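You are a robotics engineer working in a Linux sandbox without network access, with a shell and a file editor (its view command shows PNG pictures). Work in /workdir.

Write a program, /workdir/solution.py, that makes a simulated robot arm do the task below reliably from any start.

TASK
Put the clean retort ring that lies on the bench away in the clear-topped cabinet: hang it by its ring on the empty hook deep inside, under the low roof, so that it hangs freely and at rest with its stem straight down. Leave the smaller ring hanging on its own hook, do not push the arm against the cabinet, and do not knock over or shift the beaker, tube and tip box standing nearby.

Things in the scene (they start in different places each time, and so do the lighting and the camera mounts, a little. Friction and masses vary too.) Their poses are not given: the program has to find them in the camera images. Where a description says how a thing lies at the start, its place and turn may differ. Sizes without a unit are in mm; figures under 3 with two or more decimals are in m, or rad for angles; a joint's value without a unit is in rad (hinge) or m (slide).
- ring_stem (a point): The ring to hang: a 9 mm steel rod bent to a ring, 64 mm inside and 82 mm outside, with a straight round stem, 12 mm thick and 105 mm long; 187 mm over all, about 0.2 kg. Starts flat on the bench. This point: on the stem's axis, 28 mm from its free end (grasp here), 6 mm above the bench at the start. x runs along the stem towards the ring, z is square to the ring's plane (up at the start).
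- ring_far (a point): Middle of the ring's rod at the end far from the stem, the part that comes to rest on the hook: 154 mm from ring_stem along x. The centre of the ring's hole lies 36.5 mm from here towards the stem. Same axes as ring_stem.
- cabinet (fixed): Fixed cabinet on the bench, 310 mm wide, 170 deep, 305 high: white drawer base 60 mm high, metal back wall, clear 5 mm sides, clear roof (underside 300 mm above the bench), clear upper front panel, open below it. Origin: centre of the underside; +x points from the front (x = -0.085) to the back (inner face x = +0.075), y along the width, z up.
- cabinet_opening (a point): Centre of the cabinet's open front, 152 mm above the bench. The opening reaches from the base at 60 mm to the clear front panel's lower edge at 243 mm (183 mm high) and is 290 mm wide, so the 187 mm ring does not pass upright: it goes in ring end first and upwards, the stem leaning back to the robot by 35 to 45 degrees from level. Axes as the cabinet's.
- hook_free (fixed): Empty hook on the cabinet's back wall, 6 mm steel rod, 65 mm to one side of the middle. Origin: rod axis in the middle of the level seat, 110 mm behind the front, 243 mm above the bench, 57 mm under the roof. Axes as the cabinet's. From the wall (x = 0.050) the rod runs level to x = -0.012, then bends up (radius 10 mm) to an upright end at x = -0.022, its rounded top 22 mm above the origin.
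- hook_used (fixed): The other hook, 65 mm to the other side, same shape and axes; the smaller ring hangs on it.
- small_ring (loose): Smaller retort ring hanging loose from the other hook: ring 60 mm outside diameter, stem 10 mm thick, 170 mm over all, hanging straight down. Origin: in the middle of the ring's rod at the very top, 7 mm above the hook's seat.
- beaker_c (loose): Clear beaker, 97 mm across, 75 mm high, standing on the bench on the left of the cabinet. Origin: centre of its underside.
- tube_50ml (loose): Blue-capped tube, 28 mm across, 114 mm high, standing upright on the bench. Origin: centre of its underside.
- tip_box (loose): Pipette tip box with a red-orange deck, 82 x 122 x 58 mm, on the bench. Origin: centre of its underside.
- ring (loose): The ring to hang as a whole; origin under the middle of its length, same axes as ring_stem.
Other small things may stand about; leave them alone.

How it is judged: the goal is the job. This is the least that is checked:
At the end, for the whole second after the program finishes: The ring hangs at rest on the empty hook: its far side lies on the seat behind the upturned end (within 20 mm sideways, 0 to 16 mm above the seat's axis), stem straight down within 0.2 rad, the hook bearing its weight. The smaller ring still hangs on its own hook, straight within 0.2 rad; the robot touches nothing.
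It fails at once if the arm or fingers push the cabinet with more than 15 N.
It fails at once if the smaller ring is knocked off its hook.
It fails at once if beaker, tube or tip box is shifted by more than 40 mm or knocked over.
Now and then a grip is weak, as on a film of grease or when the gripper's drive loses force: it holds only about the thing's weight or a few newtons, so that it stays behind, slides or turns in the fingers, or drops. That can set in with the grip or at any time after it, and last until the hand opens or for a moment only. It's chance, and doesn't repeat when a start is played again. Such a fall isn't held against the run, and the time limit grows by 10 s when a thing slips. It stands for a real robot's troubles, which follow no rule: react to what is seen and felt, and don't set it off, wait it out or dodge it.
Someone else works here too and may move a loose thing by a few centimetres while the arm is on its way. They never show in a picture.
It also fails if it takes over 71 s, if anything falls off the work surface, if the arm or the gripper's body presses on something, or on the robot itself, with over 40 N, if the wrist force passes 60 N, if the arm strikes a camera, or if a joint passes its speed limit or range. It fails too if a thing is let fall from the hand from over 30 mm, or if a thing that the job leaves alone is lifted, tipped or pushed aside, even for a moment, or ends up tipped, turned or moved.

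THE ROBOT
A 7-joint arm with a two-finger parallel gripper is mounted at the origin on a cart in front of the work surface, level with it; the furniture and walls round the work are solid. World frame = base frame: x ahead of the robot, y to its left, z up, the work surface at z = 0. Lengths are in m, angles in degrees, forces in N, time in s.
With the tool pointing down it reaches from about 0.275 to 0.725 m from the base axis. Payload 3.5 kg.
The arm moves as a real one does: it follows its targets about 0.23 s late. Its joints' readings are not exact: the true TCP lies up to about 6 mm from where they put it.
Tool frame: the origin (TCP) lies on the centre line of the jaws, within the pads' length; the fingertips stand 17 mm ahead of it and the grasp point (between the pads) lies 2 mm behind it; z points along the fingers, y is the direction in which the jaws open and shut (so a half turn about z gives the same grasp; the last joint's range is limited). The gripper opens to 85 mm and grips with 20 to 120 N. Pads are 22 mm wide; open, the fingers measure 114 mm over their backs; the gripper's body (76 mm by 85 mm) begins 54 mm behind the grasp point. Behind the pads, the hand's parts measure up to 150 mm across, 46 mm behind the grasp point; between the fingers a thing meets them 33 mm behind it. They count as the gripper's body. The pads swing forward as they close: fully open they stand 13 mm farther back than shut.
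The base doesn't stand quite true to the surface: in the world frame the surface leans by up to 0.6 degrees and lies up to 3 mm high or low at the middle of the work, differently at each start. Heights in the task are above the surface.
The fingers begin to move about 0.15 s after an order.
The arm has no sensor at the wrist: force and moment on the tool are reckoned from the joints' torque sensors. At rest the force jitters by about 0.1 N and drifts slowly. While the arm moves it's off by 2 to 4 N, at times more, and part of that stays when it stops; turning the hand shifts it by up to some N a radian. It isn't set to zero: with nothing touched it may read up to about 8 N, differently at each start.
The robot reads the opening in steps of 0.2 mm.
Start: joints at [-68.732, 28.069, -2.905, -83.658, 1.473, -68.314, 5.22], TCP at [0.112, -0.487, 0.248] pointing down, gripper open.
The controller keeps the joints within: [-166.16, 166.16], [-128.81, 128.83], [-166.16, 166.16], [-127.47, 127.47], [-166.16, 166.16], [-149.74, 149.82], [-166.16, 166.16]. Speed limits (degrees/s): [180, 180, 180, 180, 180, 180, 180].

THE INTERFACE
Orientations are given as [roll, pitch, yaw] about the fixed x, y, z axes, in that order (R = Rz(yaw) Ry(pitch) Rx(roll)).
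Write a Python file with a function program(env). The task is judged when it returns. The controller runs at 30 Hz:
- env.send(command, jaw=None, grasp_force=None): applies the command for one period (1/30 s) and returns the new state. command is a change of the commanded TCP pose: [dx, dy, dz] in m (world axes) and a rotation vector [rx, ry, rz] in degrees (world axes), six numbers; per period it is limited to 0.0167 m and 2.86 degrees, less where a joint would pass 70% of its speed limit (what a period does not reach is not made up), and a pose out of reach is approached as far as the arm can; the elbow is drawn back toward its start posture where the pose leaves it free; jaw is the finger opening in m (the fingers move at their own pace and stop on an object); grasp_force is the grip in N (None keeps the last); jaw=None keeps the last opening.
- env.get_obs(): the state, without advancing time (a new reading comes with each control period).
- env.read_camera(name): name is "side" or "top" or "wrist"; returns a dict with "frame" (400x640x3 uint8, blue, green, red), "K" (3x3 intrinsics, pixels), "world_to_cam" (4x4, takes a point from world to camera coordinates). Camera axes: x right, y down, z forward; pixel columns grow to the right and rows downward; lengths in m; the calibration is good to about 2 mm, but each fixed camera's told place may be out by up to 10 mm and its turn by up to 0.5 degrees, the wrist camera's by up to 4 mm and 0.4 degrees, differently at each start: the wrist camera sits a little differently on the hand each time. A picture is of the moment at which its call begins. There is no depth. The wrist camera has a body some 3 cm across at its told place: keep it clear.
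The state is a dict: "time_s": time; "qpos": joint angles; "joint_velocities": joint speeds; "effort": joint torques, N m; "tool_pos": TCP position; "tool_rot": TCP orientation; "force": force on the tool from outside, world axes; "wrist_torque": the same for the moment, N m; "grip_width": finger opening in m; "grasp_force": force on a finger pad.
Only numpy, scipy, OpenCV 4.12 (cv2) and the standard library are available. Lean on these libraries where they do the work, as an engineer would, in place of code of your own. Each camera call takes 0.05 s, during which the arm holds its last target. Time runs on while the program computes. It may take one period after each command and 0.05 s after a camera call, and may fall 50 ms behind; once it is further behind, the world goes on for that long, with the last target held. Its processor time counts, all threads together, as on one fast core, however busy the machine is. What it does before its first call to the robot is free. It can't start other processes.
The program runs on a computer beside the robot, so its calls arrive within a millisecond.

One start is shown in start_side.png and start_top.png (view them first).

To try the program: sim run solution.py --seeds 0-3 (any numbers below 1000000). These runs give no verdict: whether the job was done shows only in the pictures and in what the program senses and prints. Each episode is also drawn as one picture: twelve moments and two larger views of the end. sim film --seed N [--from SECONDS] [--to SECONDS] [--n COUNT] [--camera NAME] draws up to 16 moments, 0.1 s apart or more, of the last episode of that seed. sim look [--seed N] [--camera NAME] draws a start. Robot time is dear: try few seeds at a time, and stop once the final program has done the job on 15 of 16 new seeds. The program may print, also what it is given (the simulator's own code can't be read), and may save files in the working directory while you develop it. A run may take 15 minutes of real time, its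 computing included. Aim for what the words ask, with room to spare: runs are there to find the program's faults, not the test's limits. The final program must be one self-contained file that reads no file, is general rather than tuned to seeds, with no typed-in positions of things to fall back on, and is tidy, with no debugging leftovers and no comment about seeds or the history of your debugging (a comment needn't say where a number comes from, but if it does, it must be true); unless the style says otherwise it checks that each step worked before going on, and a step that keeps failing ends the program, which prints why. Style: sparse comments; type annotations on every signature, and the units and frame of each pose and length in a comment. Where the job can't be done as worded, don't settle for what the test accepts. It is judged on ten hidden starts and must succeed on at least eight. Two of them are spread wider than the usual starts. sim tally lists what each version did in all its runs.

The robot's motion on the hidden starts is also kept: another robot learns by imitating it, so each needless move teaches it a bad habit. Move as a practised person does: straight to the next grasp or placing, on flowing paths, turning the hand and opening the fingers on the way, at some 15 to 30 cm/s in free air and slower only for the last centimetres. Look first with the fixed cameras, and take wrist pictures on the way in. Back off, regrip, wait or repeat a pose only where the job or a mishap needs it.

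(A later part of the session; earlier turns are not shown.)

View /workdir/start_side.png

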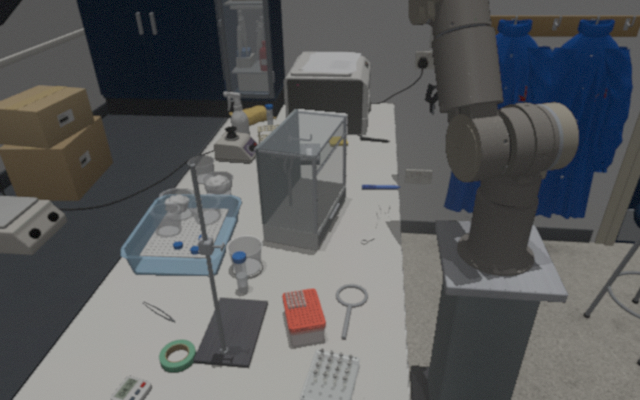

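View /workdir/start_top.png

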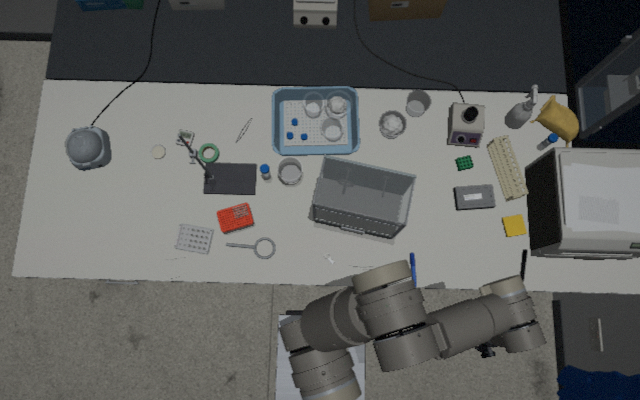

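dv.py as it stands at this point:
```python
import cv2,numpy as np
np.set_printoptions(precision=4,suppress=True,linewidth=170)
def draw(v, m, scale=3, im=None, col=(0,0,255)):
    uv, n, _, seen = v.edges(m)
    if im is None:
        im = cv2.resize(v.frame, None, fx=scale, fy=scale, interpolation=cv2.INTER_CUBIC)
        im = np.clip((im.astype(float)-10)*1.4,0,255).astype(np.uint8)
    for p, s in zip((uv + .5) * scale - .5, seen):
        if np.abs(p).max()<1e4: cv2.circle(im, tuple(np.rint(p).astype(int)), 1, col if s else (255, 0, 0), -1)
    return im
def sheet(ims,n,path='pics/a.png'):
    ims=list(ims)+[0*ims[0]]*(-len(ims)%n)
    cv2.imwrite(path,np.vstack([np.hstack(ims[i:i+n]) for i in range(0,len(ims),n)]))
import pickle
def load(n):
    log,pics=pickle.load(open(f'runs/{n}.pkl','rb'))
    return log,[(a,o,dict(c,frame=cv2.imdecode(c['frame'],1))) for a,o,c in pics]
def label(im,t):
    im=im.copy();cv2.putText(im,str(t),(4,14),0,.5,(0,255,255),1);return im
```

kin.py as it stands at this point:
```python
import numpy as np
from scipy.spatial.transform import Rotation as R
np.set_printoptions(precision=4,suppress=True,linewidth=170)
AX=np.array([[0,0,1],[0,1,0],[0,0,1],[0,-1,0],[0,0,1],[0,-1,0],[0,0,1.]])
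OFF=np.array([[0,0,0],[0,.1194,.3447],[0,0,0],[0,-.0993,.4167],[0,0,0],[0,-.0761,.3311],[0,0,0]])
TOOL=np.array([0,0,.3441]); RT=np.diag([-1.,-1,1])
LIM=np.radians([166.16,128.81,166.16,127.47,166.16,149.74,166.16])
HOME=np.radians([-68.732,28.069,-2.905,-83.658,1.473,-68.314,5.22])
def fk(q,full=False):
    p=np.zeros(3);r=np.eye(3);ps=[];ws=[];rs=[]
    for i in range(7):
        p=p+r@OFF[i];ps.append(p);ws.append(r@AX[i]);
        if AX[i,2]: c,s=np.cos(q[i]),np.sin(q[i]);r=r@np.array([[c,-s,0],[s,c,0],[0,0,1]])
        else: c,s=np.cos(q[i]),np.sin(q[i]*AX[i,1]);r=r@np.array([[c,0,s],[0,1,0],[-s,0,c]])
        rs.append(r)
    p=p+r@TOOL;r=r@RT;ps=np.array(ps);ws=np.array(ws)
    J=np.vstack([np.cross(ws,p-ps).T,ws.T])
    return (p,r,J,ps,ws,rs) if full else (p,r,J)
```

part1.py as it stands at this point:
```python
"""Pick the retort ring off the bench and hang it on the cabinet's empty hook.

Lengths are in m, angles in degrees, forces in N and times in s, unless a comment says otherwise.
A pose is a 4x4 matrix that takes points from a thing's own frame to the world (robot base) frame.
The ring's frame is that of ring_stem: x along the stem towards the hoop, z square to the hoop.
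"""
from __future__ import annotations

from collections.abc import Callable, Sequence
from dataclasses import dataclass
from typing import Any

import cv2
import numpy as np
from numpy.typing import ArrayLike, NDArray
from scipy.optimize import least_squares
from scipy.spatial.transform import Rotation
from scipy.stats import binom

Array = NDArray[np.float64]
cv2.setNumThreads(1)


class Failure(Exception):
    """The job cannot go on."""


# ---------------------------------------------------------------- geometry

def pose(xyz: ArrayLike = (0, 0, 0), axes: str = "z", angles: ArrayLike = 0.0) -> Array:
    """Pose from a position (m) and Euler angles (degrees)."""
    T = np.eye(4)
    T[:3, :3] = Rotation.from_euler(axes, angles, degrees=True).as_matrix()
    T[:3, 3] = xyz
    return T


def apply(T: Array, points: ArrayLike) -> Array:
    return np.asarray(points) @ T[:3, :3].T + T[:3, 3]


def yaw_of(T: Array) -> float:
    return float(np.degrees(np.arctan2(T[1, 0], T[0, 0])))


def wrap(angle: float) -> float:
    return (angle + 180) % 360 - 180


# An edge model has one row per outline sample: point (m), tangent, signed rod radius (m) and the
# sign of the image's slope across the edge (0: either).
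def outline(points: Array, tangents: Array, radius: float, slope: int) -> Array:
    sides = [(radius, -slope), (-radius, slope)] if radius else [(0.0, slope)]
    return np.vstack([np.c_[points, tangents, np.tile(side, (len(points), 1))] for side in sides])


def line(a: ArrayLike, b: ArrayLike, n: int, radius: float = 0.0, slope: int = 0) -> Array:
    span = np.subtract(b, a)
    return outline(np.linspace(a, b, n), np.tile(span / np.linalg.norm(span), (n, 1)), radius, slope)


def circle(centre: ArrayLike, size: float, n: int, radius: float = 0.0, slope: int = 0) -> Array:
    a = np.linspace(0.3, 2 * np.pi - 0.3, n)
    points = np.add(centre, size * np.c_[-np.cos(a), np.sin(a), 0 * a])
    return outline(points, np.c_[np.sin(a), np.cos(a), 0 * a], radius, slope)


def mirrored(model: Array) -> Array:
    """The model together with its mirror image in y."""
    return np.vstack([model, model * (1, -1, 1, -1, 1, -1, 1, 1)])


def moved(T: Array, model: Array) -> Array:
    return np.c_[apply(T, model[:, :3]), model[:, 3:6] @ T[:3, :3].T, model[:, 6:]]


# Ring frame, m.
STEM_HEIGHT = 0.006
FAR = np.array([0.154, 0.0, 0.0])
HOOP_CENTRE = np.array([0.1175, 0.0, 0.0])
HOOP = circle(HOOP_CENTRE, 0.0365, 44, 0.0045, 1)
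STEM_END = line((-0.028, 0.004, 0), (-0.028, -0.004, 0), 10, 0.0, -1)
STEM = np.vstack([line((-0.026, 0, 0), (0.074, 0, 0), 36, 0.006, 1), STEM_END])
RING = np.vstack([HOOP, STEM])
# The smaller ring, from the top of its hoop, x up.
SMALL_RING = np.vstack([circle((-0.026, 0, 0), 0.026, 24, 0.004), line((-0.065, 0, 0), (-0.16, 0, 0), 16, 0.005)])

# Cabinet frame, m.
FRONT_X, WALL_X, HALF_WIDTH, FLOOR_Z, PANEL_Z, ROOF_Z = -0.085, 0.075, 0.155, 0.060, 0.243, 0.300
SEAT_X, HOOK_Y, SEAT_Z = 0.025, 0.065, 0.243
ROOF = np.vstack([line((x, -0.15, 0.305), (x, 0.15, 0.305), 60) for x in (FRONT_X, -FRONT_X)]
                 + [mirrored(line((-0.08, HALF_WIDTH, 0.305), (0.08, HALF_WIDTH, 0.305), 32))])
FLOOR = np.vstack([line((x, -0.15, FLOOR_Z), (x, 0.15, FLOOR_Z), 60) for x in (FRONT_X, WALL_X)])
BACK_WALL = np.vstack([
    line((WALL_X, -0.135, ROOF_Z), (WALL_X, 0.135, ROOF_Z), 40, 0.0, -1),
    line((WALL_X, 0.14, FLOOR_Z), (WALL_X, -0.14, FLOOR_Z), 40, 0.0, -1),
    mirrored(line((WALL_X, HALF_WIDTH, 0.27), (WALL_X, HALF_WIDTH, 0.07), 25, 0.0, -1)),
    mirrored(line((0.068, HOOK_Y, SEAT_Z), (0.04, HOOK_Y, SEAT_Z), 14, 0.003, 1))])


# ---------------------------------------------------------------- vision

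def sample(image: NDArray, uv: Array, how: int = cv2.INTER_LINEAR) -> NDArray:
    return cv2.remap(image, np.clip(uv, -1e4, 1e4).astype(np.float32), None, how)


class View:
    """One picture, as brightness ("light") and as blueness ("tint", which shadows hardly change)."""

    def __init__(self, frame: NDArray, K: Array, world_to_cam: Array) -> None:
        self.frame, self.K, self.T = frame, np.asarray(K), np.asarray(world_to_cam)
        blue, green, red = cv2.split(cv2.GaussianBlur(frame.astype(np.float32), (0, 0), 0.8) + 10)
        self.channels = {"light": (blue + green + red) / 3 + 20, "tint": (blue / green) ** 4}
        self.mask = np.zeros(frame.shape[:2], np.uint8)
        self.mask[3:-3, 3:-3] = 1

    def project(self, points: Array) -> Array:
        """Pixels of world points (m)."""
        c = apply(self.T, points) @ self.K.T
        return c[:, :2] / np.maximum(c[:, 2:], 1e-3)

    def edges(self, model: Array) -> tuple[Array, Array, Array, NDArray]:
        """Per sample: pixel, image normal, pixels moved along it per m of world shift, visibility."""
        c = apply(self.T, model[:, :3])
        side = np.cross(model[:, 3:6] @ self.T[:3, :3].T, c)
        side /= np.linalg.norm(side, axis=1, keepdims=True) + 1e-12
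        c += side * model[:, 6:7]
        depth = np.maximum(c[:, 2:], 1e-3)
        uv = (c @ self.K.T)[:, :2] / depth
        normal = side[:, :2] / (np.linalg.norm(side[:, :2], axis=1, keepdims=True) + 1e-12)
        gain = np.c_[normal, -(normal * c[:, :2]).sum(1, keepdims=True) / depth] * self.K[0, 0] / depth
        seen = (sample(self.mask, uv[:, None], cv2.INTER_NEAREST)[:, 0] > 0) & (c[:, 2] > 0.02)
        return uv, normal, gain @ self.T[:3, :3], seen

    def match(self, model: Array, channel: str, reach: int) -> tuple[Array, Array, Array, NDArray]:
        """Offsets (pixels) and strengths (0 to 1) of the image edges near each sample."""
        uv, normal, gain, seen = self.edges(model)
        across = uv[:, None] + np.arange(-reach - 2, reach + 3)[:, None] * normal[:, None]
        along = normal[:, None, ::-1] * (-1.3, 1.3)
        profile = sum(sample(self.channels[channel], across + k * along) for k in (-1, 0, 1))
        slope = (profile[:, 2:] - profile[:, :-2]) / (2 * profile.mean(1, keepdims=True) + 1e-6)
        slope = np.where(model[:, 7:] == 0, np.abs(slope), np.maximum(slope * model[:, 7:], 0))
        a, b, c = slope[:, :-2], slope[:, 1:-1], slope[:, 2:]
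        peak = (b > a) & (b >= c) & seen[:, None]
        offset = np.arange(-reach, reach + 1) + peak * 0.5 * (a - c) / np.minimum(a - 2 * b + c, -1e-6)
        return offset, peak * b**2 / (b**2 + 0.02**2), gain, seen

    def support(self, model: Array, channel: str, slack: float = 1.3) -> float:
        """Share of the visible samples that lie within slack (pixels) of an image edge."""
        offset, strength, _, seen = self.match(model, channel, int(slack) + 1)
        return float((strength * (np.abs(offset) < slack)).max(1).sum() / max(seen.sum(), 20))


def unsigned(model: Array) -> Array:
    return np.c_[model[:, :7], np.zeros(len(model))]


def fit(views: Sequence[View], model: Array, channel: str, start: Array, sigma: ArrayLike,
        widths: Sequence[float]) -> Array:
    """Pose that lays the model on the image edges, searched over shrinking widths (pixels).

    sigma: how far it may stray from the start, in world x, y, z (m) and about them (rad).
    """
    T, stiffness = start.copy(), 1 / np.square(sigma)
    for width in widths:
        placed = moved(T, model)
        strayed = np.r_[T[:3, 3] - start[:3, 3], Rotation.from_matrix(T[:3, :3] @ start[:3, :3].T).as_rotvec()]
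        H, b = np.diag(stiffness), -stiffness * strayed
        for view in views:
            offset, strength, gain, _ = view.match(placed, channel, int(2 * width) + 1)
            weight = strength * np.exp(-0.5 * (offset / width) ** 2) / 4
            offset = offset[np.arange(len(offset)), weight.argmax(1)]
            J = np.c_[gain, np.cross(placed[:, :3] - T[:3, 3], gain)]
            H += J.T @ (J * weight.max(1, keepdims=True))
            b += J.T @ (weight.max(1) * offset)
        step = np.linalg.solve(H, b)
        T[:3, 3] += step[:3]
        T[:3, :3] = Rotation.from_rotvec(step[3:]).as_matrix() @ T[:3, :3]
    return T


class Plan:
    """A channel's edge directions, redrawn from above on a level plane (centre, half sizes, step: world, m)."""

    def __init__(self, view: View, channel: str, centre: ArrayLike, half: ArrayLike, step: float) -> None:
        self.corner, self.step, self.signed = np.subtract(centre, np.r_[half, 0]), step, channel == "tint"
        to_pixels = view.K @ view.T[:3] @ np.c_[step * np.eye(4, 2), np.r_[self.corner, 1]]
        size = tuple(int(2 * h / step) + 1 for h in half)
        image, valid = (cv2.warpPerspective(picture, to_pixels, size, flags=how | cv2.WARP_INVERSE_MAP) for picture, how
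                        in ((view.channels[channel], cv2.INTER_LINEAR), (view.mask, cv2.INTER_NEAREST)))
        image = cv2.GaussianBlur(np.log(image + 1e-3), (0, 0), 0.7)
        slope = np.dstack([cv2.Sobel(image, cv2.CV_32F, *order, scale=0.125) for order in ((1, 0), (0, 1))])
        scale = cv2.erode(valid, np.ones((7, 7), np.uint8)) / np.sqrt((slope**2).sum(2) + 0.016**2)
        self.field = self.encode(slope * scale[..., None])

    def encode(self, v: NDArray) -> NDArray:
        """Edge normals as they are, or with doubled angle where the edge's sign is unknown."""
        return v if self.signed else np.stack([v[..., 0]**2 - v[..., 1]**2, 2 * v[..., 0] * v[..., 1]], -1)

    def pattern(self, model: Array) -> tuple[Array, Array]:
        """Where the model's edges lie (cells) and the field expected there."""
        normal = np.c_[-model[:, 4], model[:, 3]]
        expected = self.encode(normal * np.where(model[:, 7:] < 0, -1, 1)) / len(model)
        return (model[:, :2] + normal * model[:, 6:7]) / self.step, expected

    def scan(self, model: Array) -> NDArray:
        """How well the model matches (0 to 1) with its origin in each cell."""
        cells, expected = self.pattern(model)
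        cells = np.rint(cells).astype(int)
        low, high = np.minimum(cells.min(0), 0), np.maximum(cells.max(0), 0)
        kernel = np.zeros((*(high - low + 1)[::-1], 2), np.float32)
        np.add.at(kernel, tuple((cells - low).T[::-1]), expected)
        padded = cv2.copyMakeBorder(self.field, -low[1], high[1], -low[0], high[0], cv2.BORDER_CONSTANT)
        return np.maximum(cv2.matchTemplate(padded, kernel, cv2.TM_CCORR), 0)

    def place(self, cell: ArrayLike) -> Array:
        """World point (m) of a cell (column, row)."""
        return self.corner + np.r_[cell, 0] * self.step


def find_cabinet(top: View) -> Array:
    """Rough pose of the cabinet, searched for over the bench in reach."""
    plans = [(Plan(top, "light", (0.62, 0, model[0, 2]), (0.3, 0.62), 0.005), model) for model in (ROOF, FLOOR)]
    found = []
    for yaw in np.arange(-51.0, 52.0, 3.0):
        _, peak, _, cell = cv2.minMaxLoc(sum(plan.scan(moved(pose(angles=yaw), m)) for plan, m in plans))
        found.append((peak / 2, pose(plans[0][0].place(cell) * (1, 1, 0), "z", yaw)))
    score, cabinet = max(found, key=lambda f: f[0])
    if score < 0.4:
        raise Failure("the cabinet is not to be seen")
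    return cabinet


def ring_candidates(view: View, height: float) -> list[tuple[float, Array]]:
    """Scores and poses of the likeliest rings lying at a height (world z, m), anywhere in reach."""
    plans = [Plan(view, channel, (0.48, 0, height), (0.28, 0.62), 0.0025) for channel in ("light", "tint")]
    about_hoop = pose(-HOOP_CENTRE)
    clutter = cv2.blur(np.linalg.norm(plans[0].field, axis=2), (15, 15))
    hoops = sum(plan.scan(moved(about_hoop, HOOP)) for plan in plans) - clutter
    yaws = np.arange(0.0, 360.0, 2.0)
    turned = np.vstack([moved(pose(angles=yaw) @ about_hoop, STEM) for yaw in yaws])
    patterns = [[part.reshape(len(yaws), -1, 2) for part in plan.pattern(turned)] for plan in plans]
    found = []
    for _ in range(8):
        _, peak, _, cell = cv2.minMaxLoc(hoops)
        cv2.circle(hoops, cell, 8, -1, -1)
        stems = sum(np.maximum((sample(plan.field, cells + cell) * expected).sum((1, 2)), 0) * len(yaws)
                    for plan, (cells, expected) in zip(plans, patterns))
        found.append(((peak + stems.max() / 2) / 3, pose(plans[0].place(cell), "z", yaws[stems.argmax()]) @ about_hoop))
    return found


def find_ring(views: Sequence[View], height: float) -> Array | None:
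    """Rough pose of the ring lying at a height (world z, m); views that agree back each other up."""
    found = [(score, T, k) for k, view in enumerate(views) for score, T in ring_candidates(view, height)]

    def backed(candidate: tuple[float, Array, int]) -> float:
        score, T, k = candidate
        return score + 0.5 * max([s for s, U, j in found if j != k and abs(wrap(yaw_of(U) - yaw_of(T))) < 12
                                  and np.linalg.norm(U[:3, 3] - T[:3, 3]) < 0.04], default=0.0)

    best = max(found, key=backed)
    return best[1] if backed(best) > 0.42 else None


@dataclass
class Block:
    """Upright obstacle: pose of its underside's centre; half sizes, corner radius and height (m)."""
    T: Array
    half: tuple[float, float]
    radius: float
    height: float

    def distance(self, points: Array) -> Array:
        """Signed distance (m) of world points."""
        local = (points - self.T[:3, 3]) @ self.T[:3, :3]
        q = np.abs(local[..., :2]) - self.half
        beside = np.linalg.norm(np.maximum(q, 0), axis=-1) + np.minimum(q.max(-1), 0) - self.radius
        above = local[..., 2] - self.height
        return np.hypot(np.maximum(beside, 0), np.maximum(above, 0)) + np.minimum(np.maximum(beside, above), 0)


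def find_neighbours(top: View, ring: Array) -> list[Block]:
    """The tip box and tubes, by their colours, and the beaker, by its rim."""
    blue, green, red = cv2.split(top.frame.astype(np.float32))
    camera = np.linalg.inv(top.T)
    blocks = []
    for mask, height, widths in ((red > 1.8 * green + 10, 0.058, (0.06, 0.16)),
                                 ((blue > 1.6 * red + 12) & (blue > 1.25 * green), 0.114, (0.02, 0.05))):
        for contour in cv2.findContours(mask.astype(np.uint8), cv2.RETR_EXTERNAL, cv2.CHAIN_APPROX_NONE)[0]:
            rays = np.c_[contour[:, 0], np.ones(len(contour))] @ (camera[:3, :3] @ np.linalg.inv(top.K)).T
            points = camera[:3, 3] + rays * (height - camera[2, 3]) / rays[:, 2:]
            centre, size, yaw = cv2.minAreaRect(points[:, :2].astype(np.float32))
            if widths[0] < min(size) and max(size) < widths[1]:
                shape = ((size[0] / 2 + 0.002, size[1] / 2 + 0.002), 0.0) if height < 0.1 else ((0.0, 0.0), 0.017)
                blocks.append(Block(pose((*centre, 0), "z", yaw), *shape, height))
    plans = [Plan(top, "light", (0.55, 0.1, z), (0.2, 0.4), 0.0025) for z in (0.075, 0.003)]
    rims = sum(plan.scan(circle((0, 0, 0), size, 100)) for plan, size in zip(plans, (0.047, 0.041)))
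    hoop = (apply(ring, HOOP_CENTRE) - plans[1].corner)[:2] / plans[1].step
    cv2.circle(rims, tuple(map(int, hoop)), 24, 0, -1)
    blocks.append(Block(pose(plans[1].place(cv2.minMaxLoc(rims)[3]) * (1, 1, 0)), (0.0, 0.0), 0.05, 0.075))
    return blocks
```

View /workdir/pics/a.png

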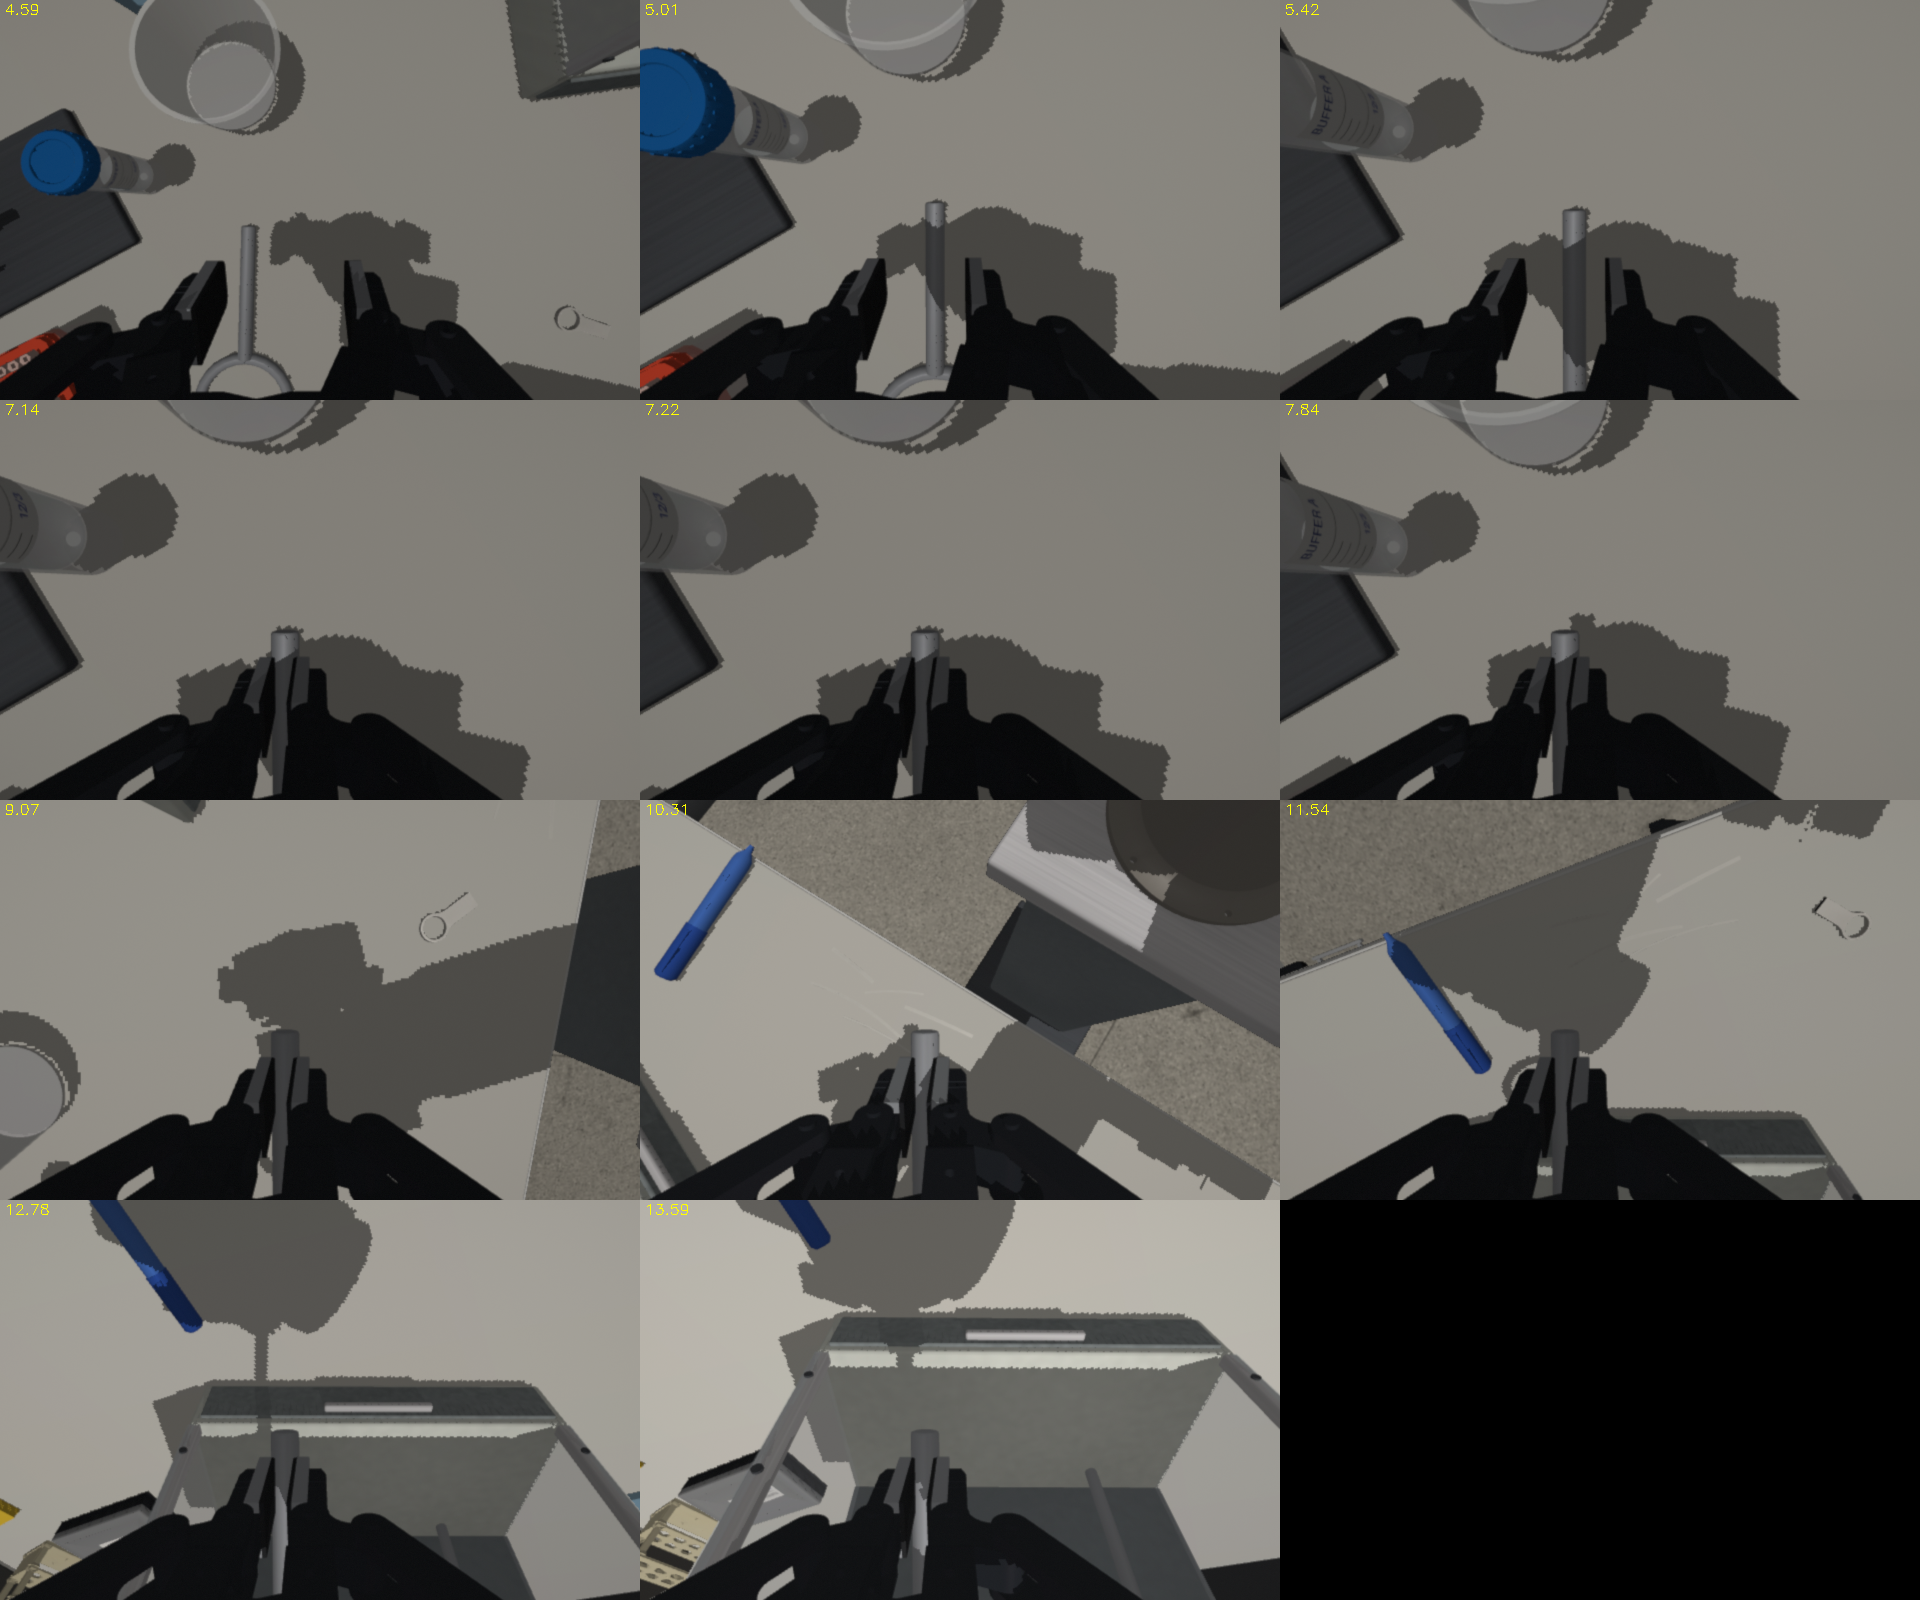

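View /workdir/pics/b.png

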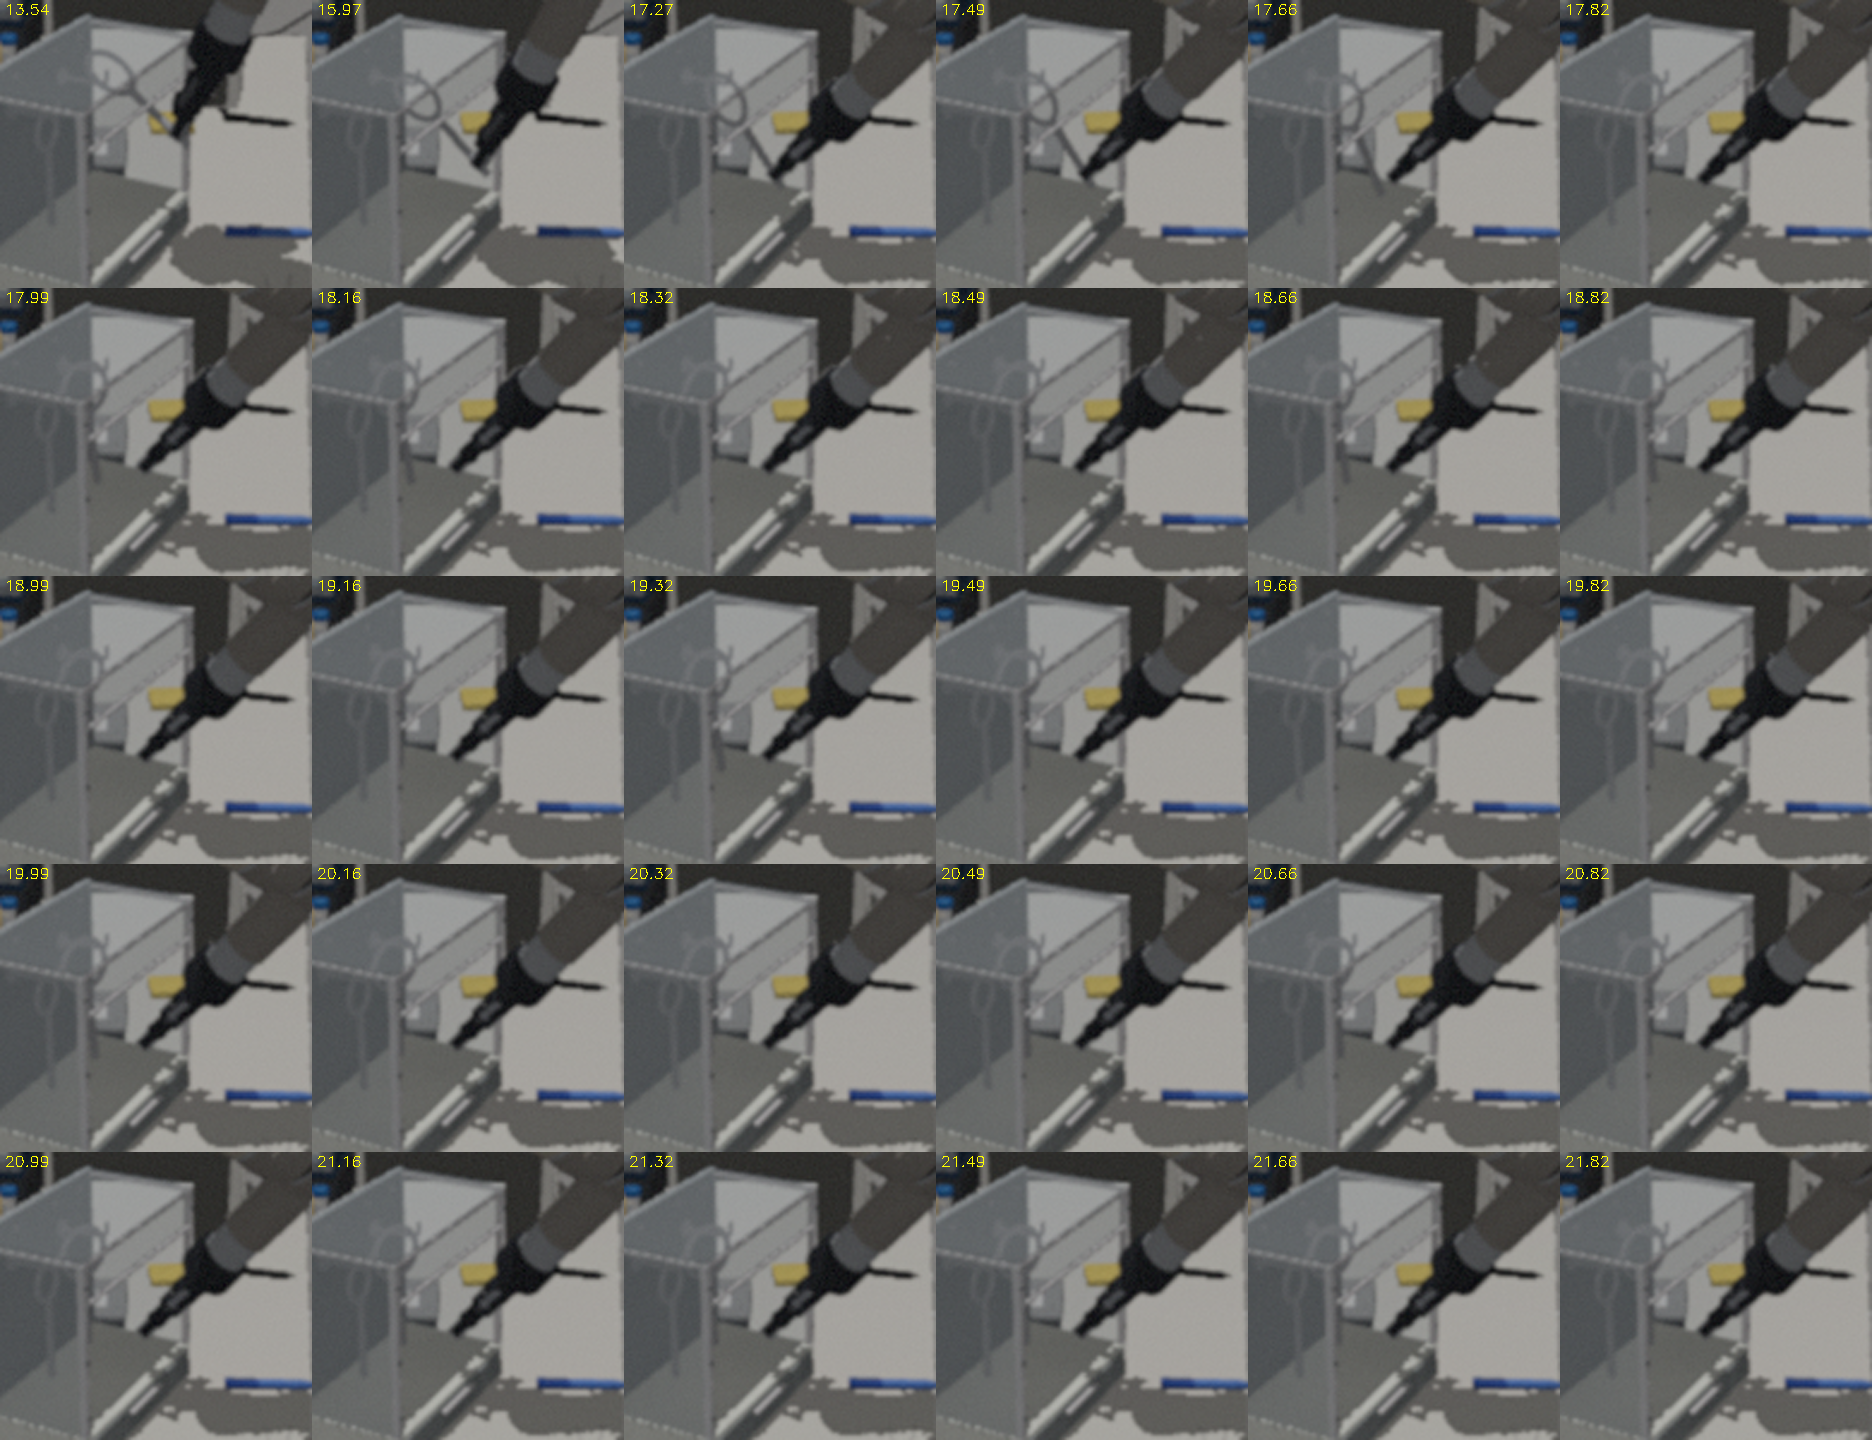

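```bash
cd /workdir; cat part1.py part2.py part3.py > lib.py; sim film --seed 0 --from 22 --to 23.5 --n 16 --camera wrist;  cat > t9.py <<'E'
from lib import *
from dv import *
log,pics=load(0)
W=[(o,c) for a,o,c in pics if a=='wrist']
j=Job.__new__(Job);j.mount=pose((-.0034,0,-.0024))
sh=lambda o,c:(c,pose(o['tool_pos'],'xyz',o['tool_rot']),o['grip_width'])
ims=[]
ring=pose((.548,.2,.0085),'z',150)
for o,c in W:
    if 4.5<o['time_s']<6:
        v=j.wrist(sh(o,c));T=track_ring(v,ring)
        v.frame=cv2.cvtColor(np.clip(np.log(v.channels['tint']/np.median(v.channels['tint']))*200+100,0,255).astype(np.uint8),cv2.COLOR_GRAY2BGR)//(2-v.mask[...,None])
        ims.append(draw(v,moved(T if T is not None else ring,RING),3)[550:,550:1200])
sheet(ims,3)
sheet([label(cv2.resize(c['frame'][200:400,240:320],None,fx=1.5,fy=1.5)*2,round(o['time_s'],2)) for o,c in W if o['time_s']>17.5],14,'pics/b.png')
E
python3 t9.py
```

View /workdir/pics/a.png

View /workdir/pics/b.png

```text
picture: /workdir/pics/part_2_0.png
  track tint [0.5468 0.2    0.0085] 150.1 0.84 0.16 1.0 1.0
  track tint [0.5715 0.1846 0.0085] 150.1 0.47 0.24 0.94 1.0
  track light [0.5765 0.1816 0.0085] 150.0 0.4 0.24 0.96 1.0
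  track tint [0.5959 0.17   0.0085] 150.0 0.33 0.11 0.99 1.0
  track light [0.597  0.1697 0.0085] 150.2 0.28 0.11 0.99 1.0
```

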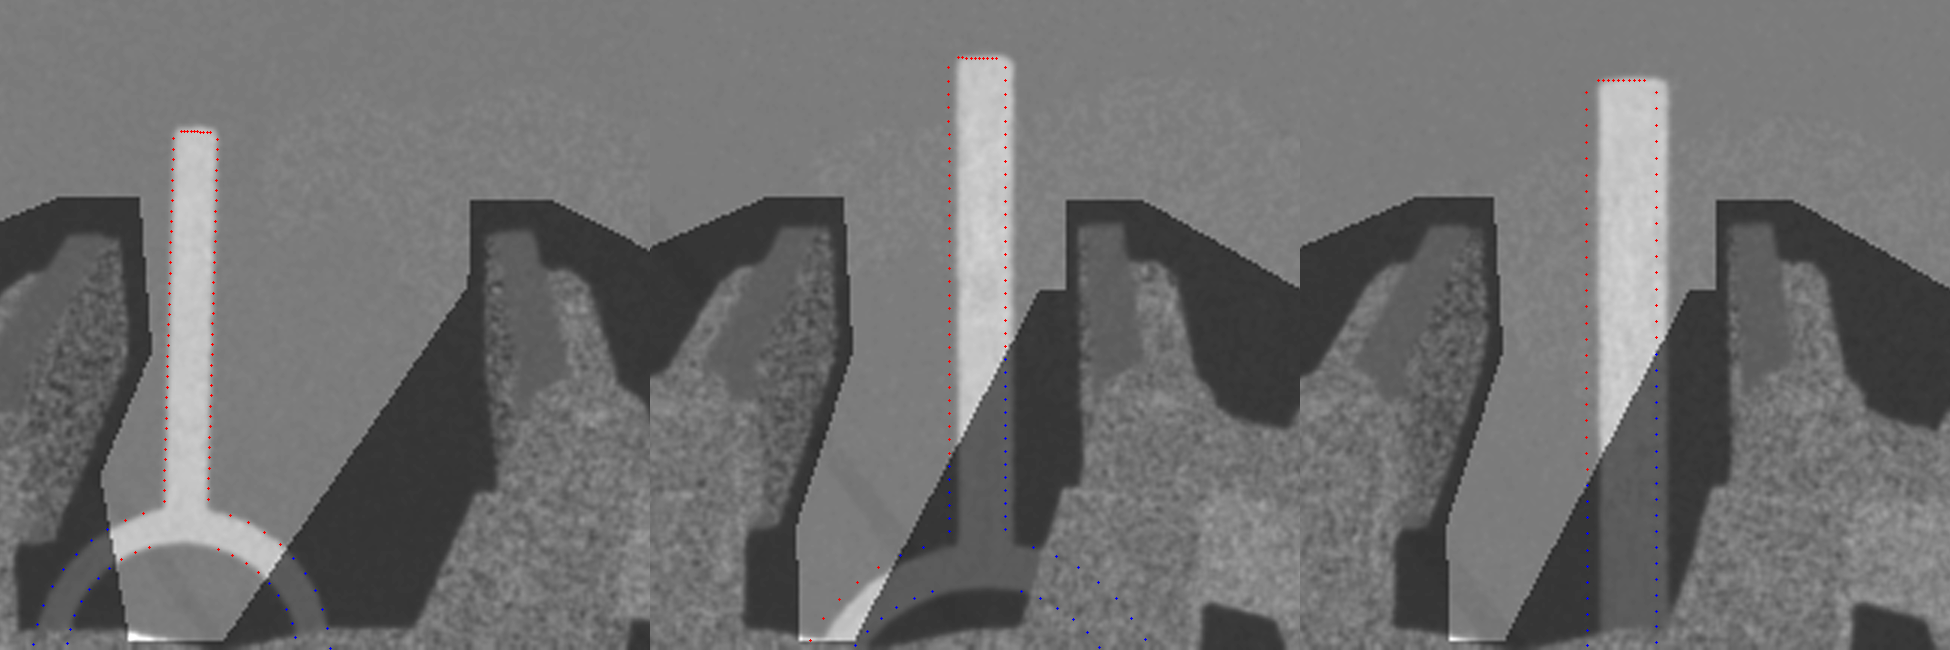

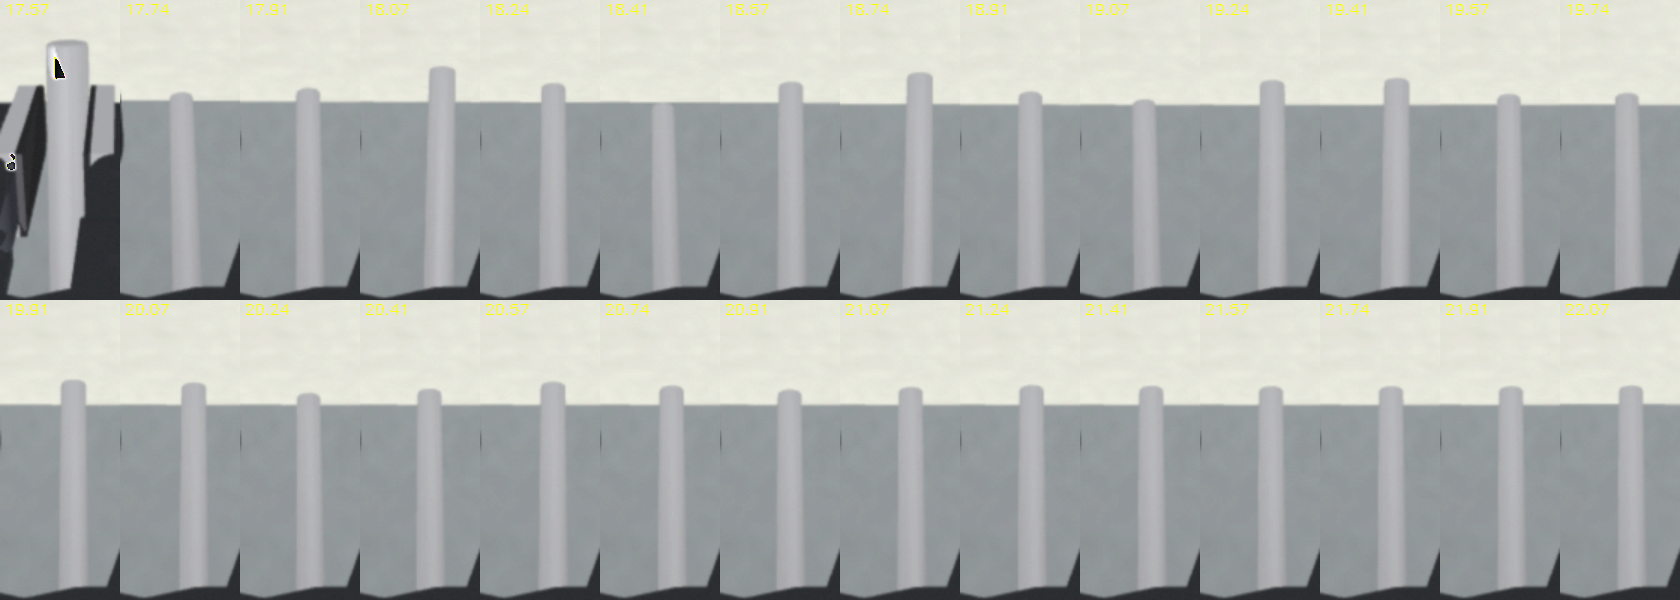

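```bash
cd /workdir; sed -i 's/(-0.028, -0.004, 0), 10, 0.0, -1)/(-0.028, -0.004, 0), 10, 0.0, 1)/' part1.py; cat part1.py part2.py part3.py > lib.py; cat > t10.py <<'E'
from lib import *
from dv import *
def held(lean,along):
    ring=pose((.5,0,.006));return np.linalg.inv(tool_pose(grasp_state(ring,lean,along)))@ring
def at(x,z,p,lean,along,rc):
    s=np.r_[0,0,0,-180,lean-p];s[:3]=np.array((rc+x,0,z))-apply(tool_pose(s)@held(lean,along),FAR);return s
P=np.array([(x,0,z) for x in (-.038,.038) for z in np.linspace(-.056,-.15,40)]+[(x,0,-.056) for x in np.linspace(-.038,.038,30)]+[(x,0,z) for x in (-.02,.02) for z in np.linspace(-.056,-.02,10)]+[(-.042,0,z) for z in np.linspace(-.15,-.29,10)])
def gap(s,rc):
    w=apply(tool_pose(s),P);return np.hypot(np.maximum(rc-.085-w[:,0],0),np.maximum(.243-w[:,2],0)).min()
def ringgap(s,lean,along,rc):
    w=apply(tool_pose(s)@held(lean,along),np.linspace((-.028,0,0),FAR,100));return np.hypot(np.maximum(np.abs(rc-.081-w[:,0])-.004,0),np.maximum(.243-w[:,2],0)).min()-.006
for lean,along in ((15,0),(15,-.006),(12,0),(10,0),(20,-.008),(20,0),(15,.006)):
  print('lean',lean,'along',along)
  for x,z,ps in ((.016,.282,(31,33,35,38)),(.016,.2505,(30,35,40,45,50,55))):
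    print('  ',z,' | '.join('%d: %2.0f %2.0f [%3.0f %3.0f]'%(p,1e3*gap(at(x,z,p,lean,along,.6),.6),1e3*ringgap(at(x,z,p,lean,along,.6),lean,along,.6),*[1e3*stretch(at(x,z,p,lean,along,rc)[None])[0] for rc in (.54,.6)]) for p in ps))
  print('   entry',[(p,round(1e3*stretch(at(-.10,.21,p,lean,along,.54)[None])[0])) for p in (10,15,20,25,30)])
E
python3 t10.py
cat > ikid6.py <<'E'
from kin import *
from dv import load
import lib
log,_=load(0)
for o,c,j in log[::15][:35]:
    T=lib.pose(o['tool_pos'],'xyz',o['tool_rot']);print('%.1f'%o['time_s'],o['qpos'].round(0),round(np.linalg.norm(lib.apply(T,lib.WRIST)-lib.SHOULDER),3))
E
python3 ikid6.py
```

```text
lean 15 along 0
   0.282 31: 523 413 [ 96  96] | 33: 527 413 [108 108] | 35: 529 413 [120 120] | 38: 532 414 [137 137]
   0.2505 30: 521 413 [ 90  90] | 35: 529 413 [120 120] | 40: 534 415 [149 149] | 45: 539 419 [178 178] | 50: 545 424 [207 207] | 55: 551 430 [236 236]
   entry [(10, 30), (15, 1), (20, 30), (25, 60), (30, 90)]
lean 15 along -0.006
   0.282 31: 523 407 [ 96  96] | 33: 527 407 [108 108] | 35: 529 407 [120 120] | 38: 532 408 [137 137]
   0.2505 30: 521 407 [ 90  90] | 35: 529 407 [120 120] | 40: 534 410 [149 149] | 45: 539 413 [178 178] | 50: 545 419 [207 207] | 55: 551 426 [236 236]
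   entry [(10, 30), (15, 1), (20, 30), (25, 60), (30, 90)]
lean 12 along 0
   0.282 31: 528 412 [114 114] | 33: 530 412 [126 126] | 35: 532 412 [137 137] | 38: 535 414 [155 155]
   0.2505 30: 527 412 [108 108] | 35: 532 412 [137 137] | 40: 537 415 [167 167] | 45: 543 418 [196 196] | 50: 548 423 [224 224] | 55: 554 430 [253 253]
   entry [(10, 12), (15, 18), (20, 48), (25, 78), (30, 108)]
lean 10 along 0
   0.282 31: 530 411 [126 126] | 33: 532 411 [137 137] | 35: 534 412 [149 149] | 38: 537 413 [167 167]
   0.2505 30: 529 411 [120 120] | 35: 534 412 [149 149] | 40: 539 414 [178 178] | 45: 545 418 [207 207] | 50: 551 423 [236 236] | 55: 556 430 [264 264]
   entry [(10, 1), (15, 30), (20, 60), (25, 90), (30, 120)]
lean 20 along -0.008
   0.282 31: 510 406 [ 66  66] | 33: 515 406 [ 78  78] | 35: 521 407 [ 90  90] | 38: 527 408 [108 108]
   0.2505 30: 507 406 [ 60  60] | 35: 521 407 [ 90  90] | 40: 529 409 [120 120] | 45: 534 413 [149 149] | 50: 539 418 [178 178] | 55: 545 425 [207 207]
   entry [(10, 60), (15, 30), (20, 1), (25, 30), (30, 60)]
lean 20 along 0
   0.282 31: 510 414 [ 66  66] | 33: 515 414 [ 78  78] | 35: 521 415 [ 90  90] | 38: 527 416 [108 108]
   0.2505 30: 507 414 [ 60  60] | 35: 521 415 [ 90  90] | 40: 529 417 [120 120] | 45: 534 420 [149 149] | 50: 539 425 [178 178] | 55: 545 431 [207 207]
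   entry [(10, 60), (15, 30), (20, 1), (25, 30), (30, 60)]
lean 15 along 0.006
   0.282 31: 523 419 [ 96  96] | 33: 527 419 [108 108] | 35: 529 419 [120 120] | 38: 532 420 [137 137]
   0.2505 30: 521 419 [ 90  90] | 35: 529 419 [120 120] | 40: 534 421 [149 149] | 45: 539 424 [178 178] | 50: 545 429 [207 207] | 55: 551 435 [236 236]
   entry [(10, 30), (15, 1), (20, 30), (25, 60), (30, 90)]
0.5 [-69.  28.  -3. -84.   2. -68.   5.] 0.556
1.0 [-63.  23.  -4. -89.   1. -64.   4.] 0.532
1.5 [ -48.    9.   -4. -102.   -1.  -56.    5.] 0.474
2.0 [ -34.   -2.   -2. -109.   -4.  -50.    9.] 0.444
2.5 [ -23.   -8.    1. -111.   -4.  -43.    7.] 0.438
3.2 [ -15.  -10.   14. -120.  -17.  -38.   32.] 0.427
3.7 [  -4.   -0.   19. -125.  -31.  -37.   62.] 0.426
4.3 [  11.   17.   19. -118.  -38.  -40.   84.] 0.47
4.8 [  19.   33.   19. -104.  -36.  -43.   91.] 0.532
5.4 [  26.   42.   10. -102.  -38.  -35.   94.] 0.53
5.9 [  29.   47.    5. -100.  -35.  -30.   92.] 0.53
6.4 [ 31.  49.   2. -98. -31. -29.  89.] 0.531
6.9 [ 33.  50.  -1. -97. -27. -29.  86.] 0.531
7.5 [ 34.  50.  -2. -96. -24. -29.  83.] 0.53
8.1 [ 34.  45.  -2. -94. -20. -36.  79.] 0.535
8.6 [ 27.  39.  -4. -91.  -6. -48.  88.] 0.53
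9.2 [ 31.  37. -15. -96.  -1. -52. 109.] 0.492
9.7 [ 36.  41. -23. -96.  -2. -60. 131.] 0.484
10.2 [ 25.  44. -26. -94.   2. -68. 143.] 0.484
10.8 [   8.   37.  -28. -100.   13.  -60.  147.] 0.44
11.3 [  -4.   28.  -31. -111.   25.  -40.  149.] 0.365
11.9 [  -7.   28.  -27. -109.   25.  -36.  151.] 0.378
12.4 [  -8.   26.  -25. -108.   25.  -33.  151.] 0.386
13.0 [ -10.   25.  -23. -106.   25.  -32.  152.] 0.401
13.5 [ -12.   27.  -21. -101.   23.  -33.  155.] 0.432
14.1 [ -13.   28.  -19. -101.   24.  -30.  153.] 0.43
14.6 [ -16.   28.  -15. -105.   27.  -23.  150.] 0.412
15.1 [ -17.   28.  -13. -106.   27.  -21.  150.] 0.408
15.6 [ -18.   29.  -12. -107.   27.  -20.  150.] 0.406
16.2 [ -19.   29.  -11. -108.   27.  -19.  150.] 0.404
16.7 [ -33.   25.    6. -117.   35.   -5.  137.] 0.37
17.2 [ -53.   23.   30. -127.   41.    8.  128.] 0.35
18.4 [ -54.   23.   31. -127.   42.    9.  128.] 0.35
19.7 [ -54.   23.   32. -127.   42.    9.  128.] 0.35
20.9 [ -54.   23.   32. -127.   42.    9.  127.] 0.35
```

```bash
cd /workdir; sed -i 's/s=np.r_\[0,0,0,-180,lean-p\]/s=np.r_[0.,0,0,-180,lean-p]/' t10.py; python3 t10.py
cat > ikid7.py <<'E'
from kin import *
from dv import load
import pickle
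from scipy.optimize import least_squares
log,_=load(0);l2,_=pickle.load(open('d/p2.pkl','rb'))
A=[];y=[];QQ=[];N=[];V=[]
for L,top in ((log,470),(l2,480)):
  Q=np.radians([l[0]['qpos'] for l in L]);T=np.array([l[0]['time_s'] for l in L])
  for i in range(12,top):
    n_cmd=(T[i+2]-T[i-8])*30
    if n_cmd>12: continue
    J=fk(Q[i])[2];n=np.linalg.svd(J)[2][-1];n*=np.sign(n[2])
    v=(Q[i+2]-Q[i-2])/(T[i+2]-T[i-2])/30*n_cmd/10
    A.append(n*(HOME-Q[i]));y.append(v@n);QQ.append(Q[i]);N.append(n);V.append(v)
A,y,QQ,N,V=map(np.array,(A,y,QQ,N,V))
def f(nm,M):
    x=np.linalg.lstsq(M,y,rcond=None)[0];print(nm,x,np.degrees((M@x-y).std()).round(4))
f('k',A);f('uni',A[:,1:6].sum(1)[:,None]);f('k+w',np.c_[A,(N*V)[:,1:]])
for p in (3,5,9):f('uni+lim%d'%p,np.c_[A[:,1:6].sum(1),-(N*(QQ/LIM)**p).sum(1)])
for th in (.5,.6,.7,.8,.9):f('uni+hinge%.1f'%th,np.c_[A[:,1:6].sum(1),-(N*np.sign(QQ)*np.maximum(np.abs(QQ/LIM)-th,0)).sum(1)])
for th in (.5,.7,.8):f('k+hinge%.1f'%th,np.c_[A,-(N*np.sign(QQ)*np.maximum(np.abs(QQ/LIM)-th,0))[:,[3,6]]])
E
python3 ikid7.py
```

```text
lean 15 along 0
   0.282 31: 14  8 [383 435] | 33: 14 12 [371 423] | 35: 14 15 [359 411] | 38: 13 21 [341 394]
   0.2505 30: 14 34 [373 427] | 35: 14 41 [344 398] | 40: 16 48 [315 371] | 45: 20 54 [288 345] | 50: 24 60 [264 322] | 55: 29 66 [243 302]
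   entry [(10, 375), (15, 344), (20, 314), (25, 283), (30, 253)]
lean 15 along -0.006
   0.282 31: 19  8 [377 429] | 33: 19 12 [365 417] | 35: 19 15 [353 406] | 38: 18 21 [335 388]
   0.2505 30: 19 34 [367 421] | 35: 19 41 [338 392] | 40: 22 48 [309 365] | 45: 25 54 [283 340] | 50: 30 60 [259 317] | 55: 34 66 [239 298]
   entry [(10, 369), (15, 339), (20, 308), (25, 277), (30, 247)]
lean 12 along 0
   0.282 31: 18  8 [365 417] | 33: 18 12 [353 405] | 35: 18 15 [340 393] | 38: 17 21 [323 375]
   0.2505 30: 18 34 [355 409] | 35: 18 41 [325 379] | 40: 20 48 [296 352] | 45: 24 54 [270 327] | 50: 28 60 [247 305] | 55: 34 66 [227 286]
   entry [(10, 359), (15, 328), (20, 297), (25, 266), (30, 234)]
lean 10 along 0
   0.282 31: 21  8 [352 404] | 33: 20 12 [340 392] | 35: 20 15 [328 380] | 38: 20 21 [310 363]
   0.2505 30: 21 34 [342 396] | 35: 20 41 [312 367] | 40: 22 48 [284 340] | 45: 27 54 [258 315] | 50: 31 60 [235 294] | 55: 37 66 [217 277]
   entry [(10, 349), (15, 317), (20, 285), (25, 254), (30, 222)]
lean 20 along -0.008
   0.282 31: 14  8 [405 458] | 33: 14 12 [393 446] | 35: 14 15 [382 435] | 38: 13 21 [364 418]
   0.2505 30: 14 34 [396 450] | 35: 15 41 [367 422] | 40: 17 48 [339 394] | 45: 20 54 [312 368] | 50: 23 60 [287 345] | 55: 27 66 [265 324]
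   entry [(10, 393), (15, 363), (20, 334), (25, 304), (30, 275)]
lean 20 along 0
   0.282 31:  7  8 [413 466] | 33:  7 12 [401 454] | 35:  7 15 [390 443] | 38:  6 21 [372 425]
   0.2505 30:  7 34 [404 458] | 35:  7 41 [375 430] | 40:  9 48 [347 402] | 45: 12 54 [320 376] | 50: 16 60 [294 351] | 55: 20 66 [272 330]
   entry [(10, 400), (15, 371), (20, 342), (25, 312), (30, 283)]
lean 15 along 0.006
   0.282 31:  9  8 [389 441] | 33:  9 12 [377 429] | 35:  9 15 [365 417] | 38:  8 21 [347 400]
   0.2505 30:  9 34 [379 433] | 35:  9 41 [350 404] | 40: 10 48 [321 376] | 45: 14 54 [294 350] | 50: 18 60 [269 327] | 55: 23 66 [248 306]
   entry [(10, 380), (15, 350), (20, 320), (25, 289), (30, 259)]
k [ 0.0003  0.0193  0.0227  0.033   0.0075 -0.0078  0.0014] 0.1004
uni [0.0192] 0.1261
k+w [ 0.0023  0.0289  0.0189  0.0418  0.0021 -0.019   0.0019  0.5328  0.4589 -0.2247  0.5341  1.9463  0.3813] 0.0773
uni+lim3 [0.0192 0.0036] 0.1173
uni+lim5 [0.0194 0.0048] 0.1173
uni+lim9 [0.0196 0.0078] 0.1177
uni+hinge0.5 [0.0193 0.0065] 0.1166
uni+hinge0.6 [0.0194 0.0091] 0.117
uni+hinge0.7 [0.0196 0.0142] 0.1185
uni+hinge0.8 [0.0197 0.0269] 0.1222
uni+hinge0.9 [0.0189 0.312 ] 0.1112
k+hinge0.5 [-0.0001  0.012   0.0233  0.0301 -0.0011 -0.0111  0.0048  0.0082 -0.034 ] 0.0952
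k+hinge0.7 [ 0.0001  0.014   0.0231  0.0491  0.0009 -0.0064  0.0037 -0.0364 -0.0573] 0.0906
k+hinge0.8 [ 0.0008  0.0167  0.0228  0.0456  0.0032 -0.0052  0.0029 -0.0484 -0.0951] 0.087
```

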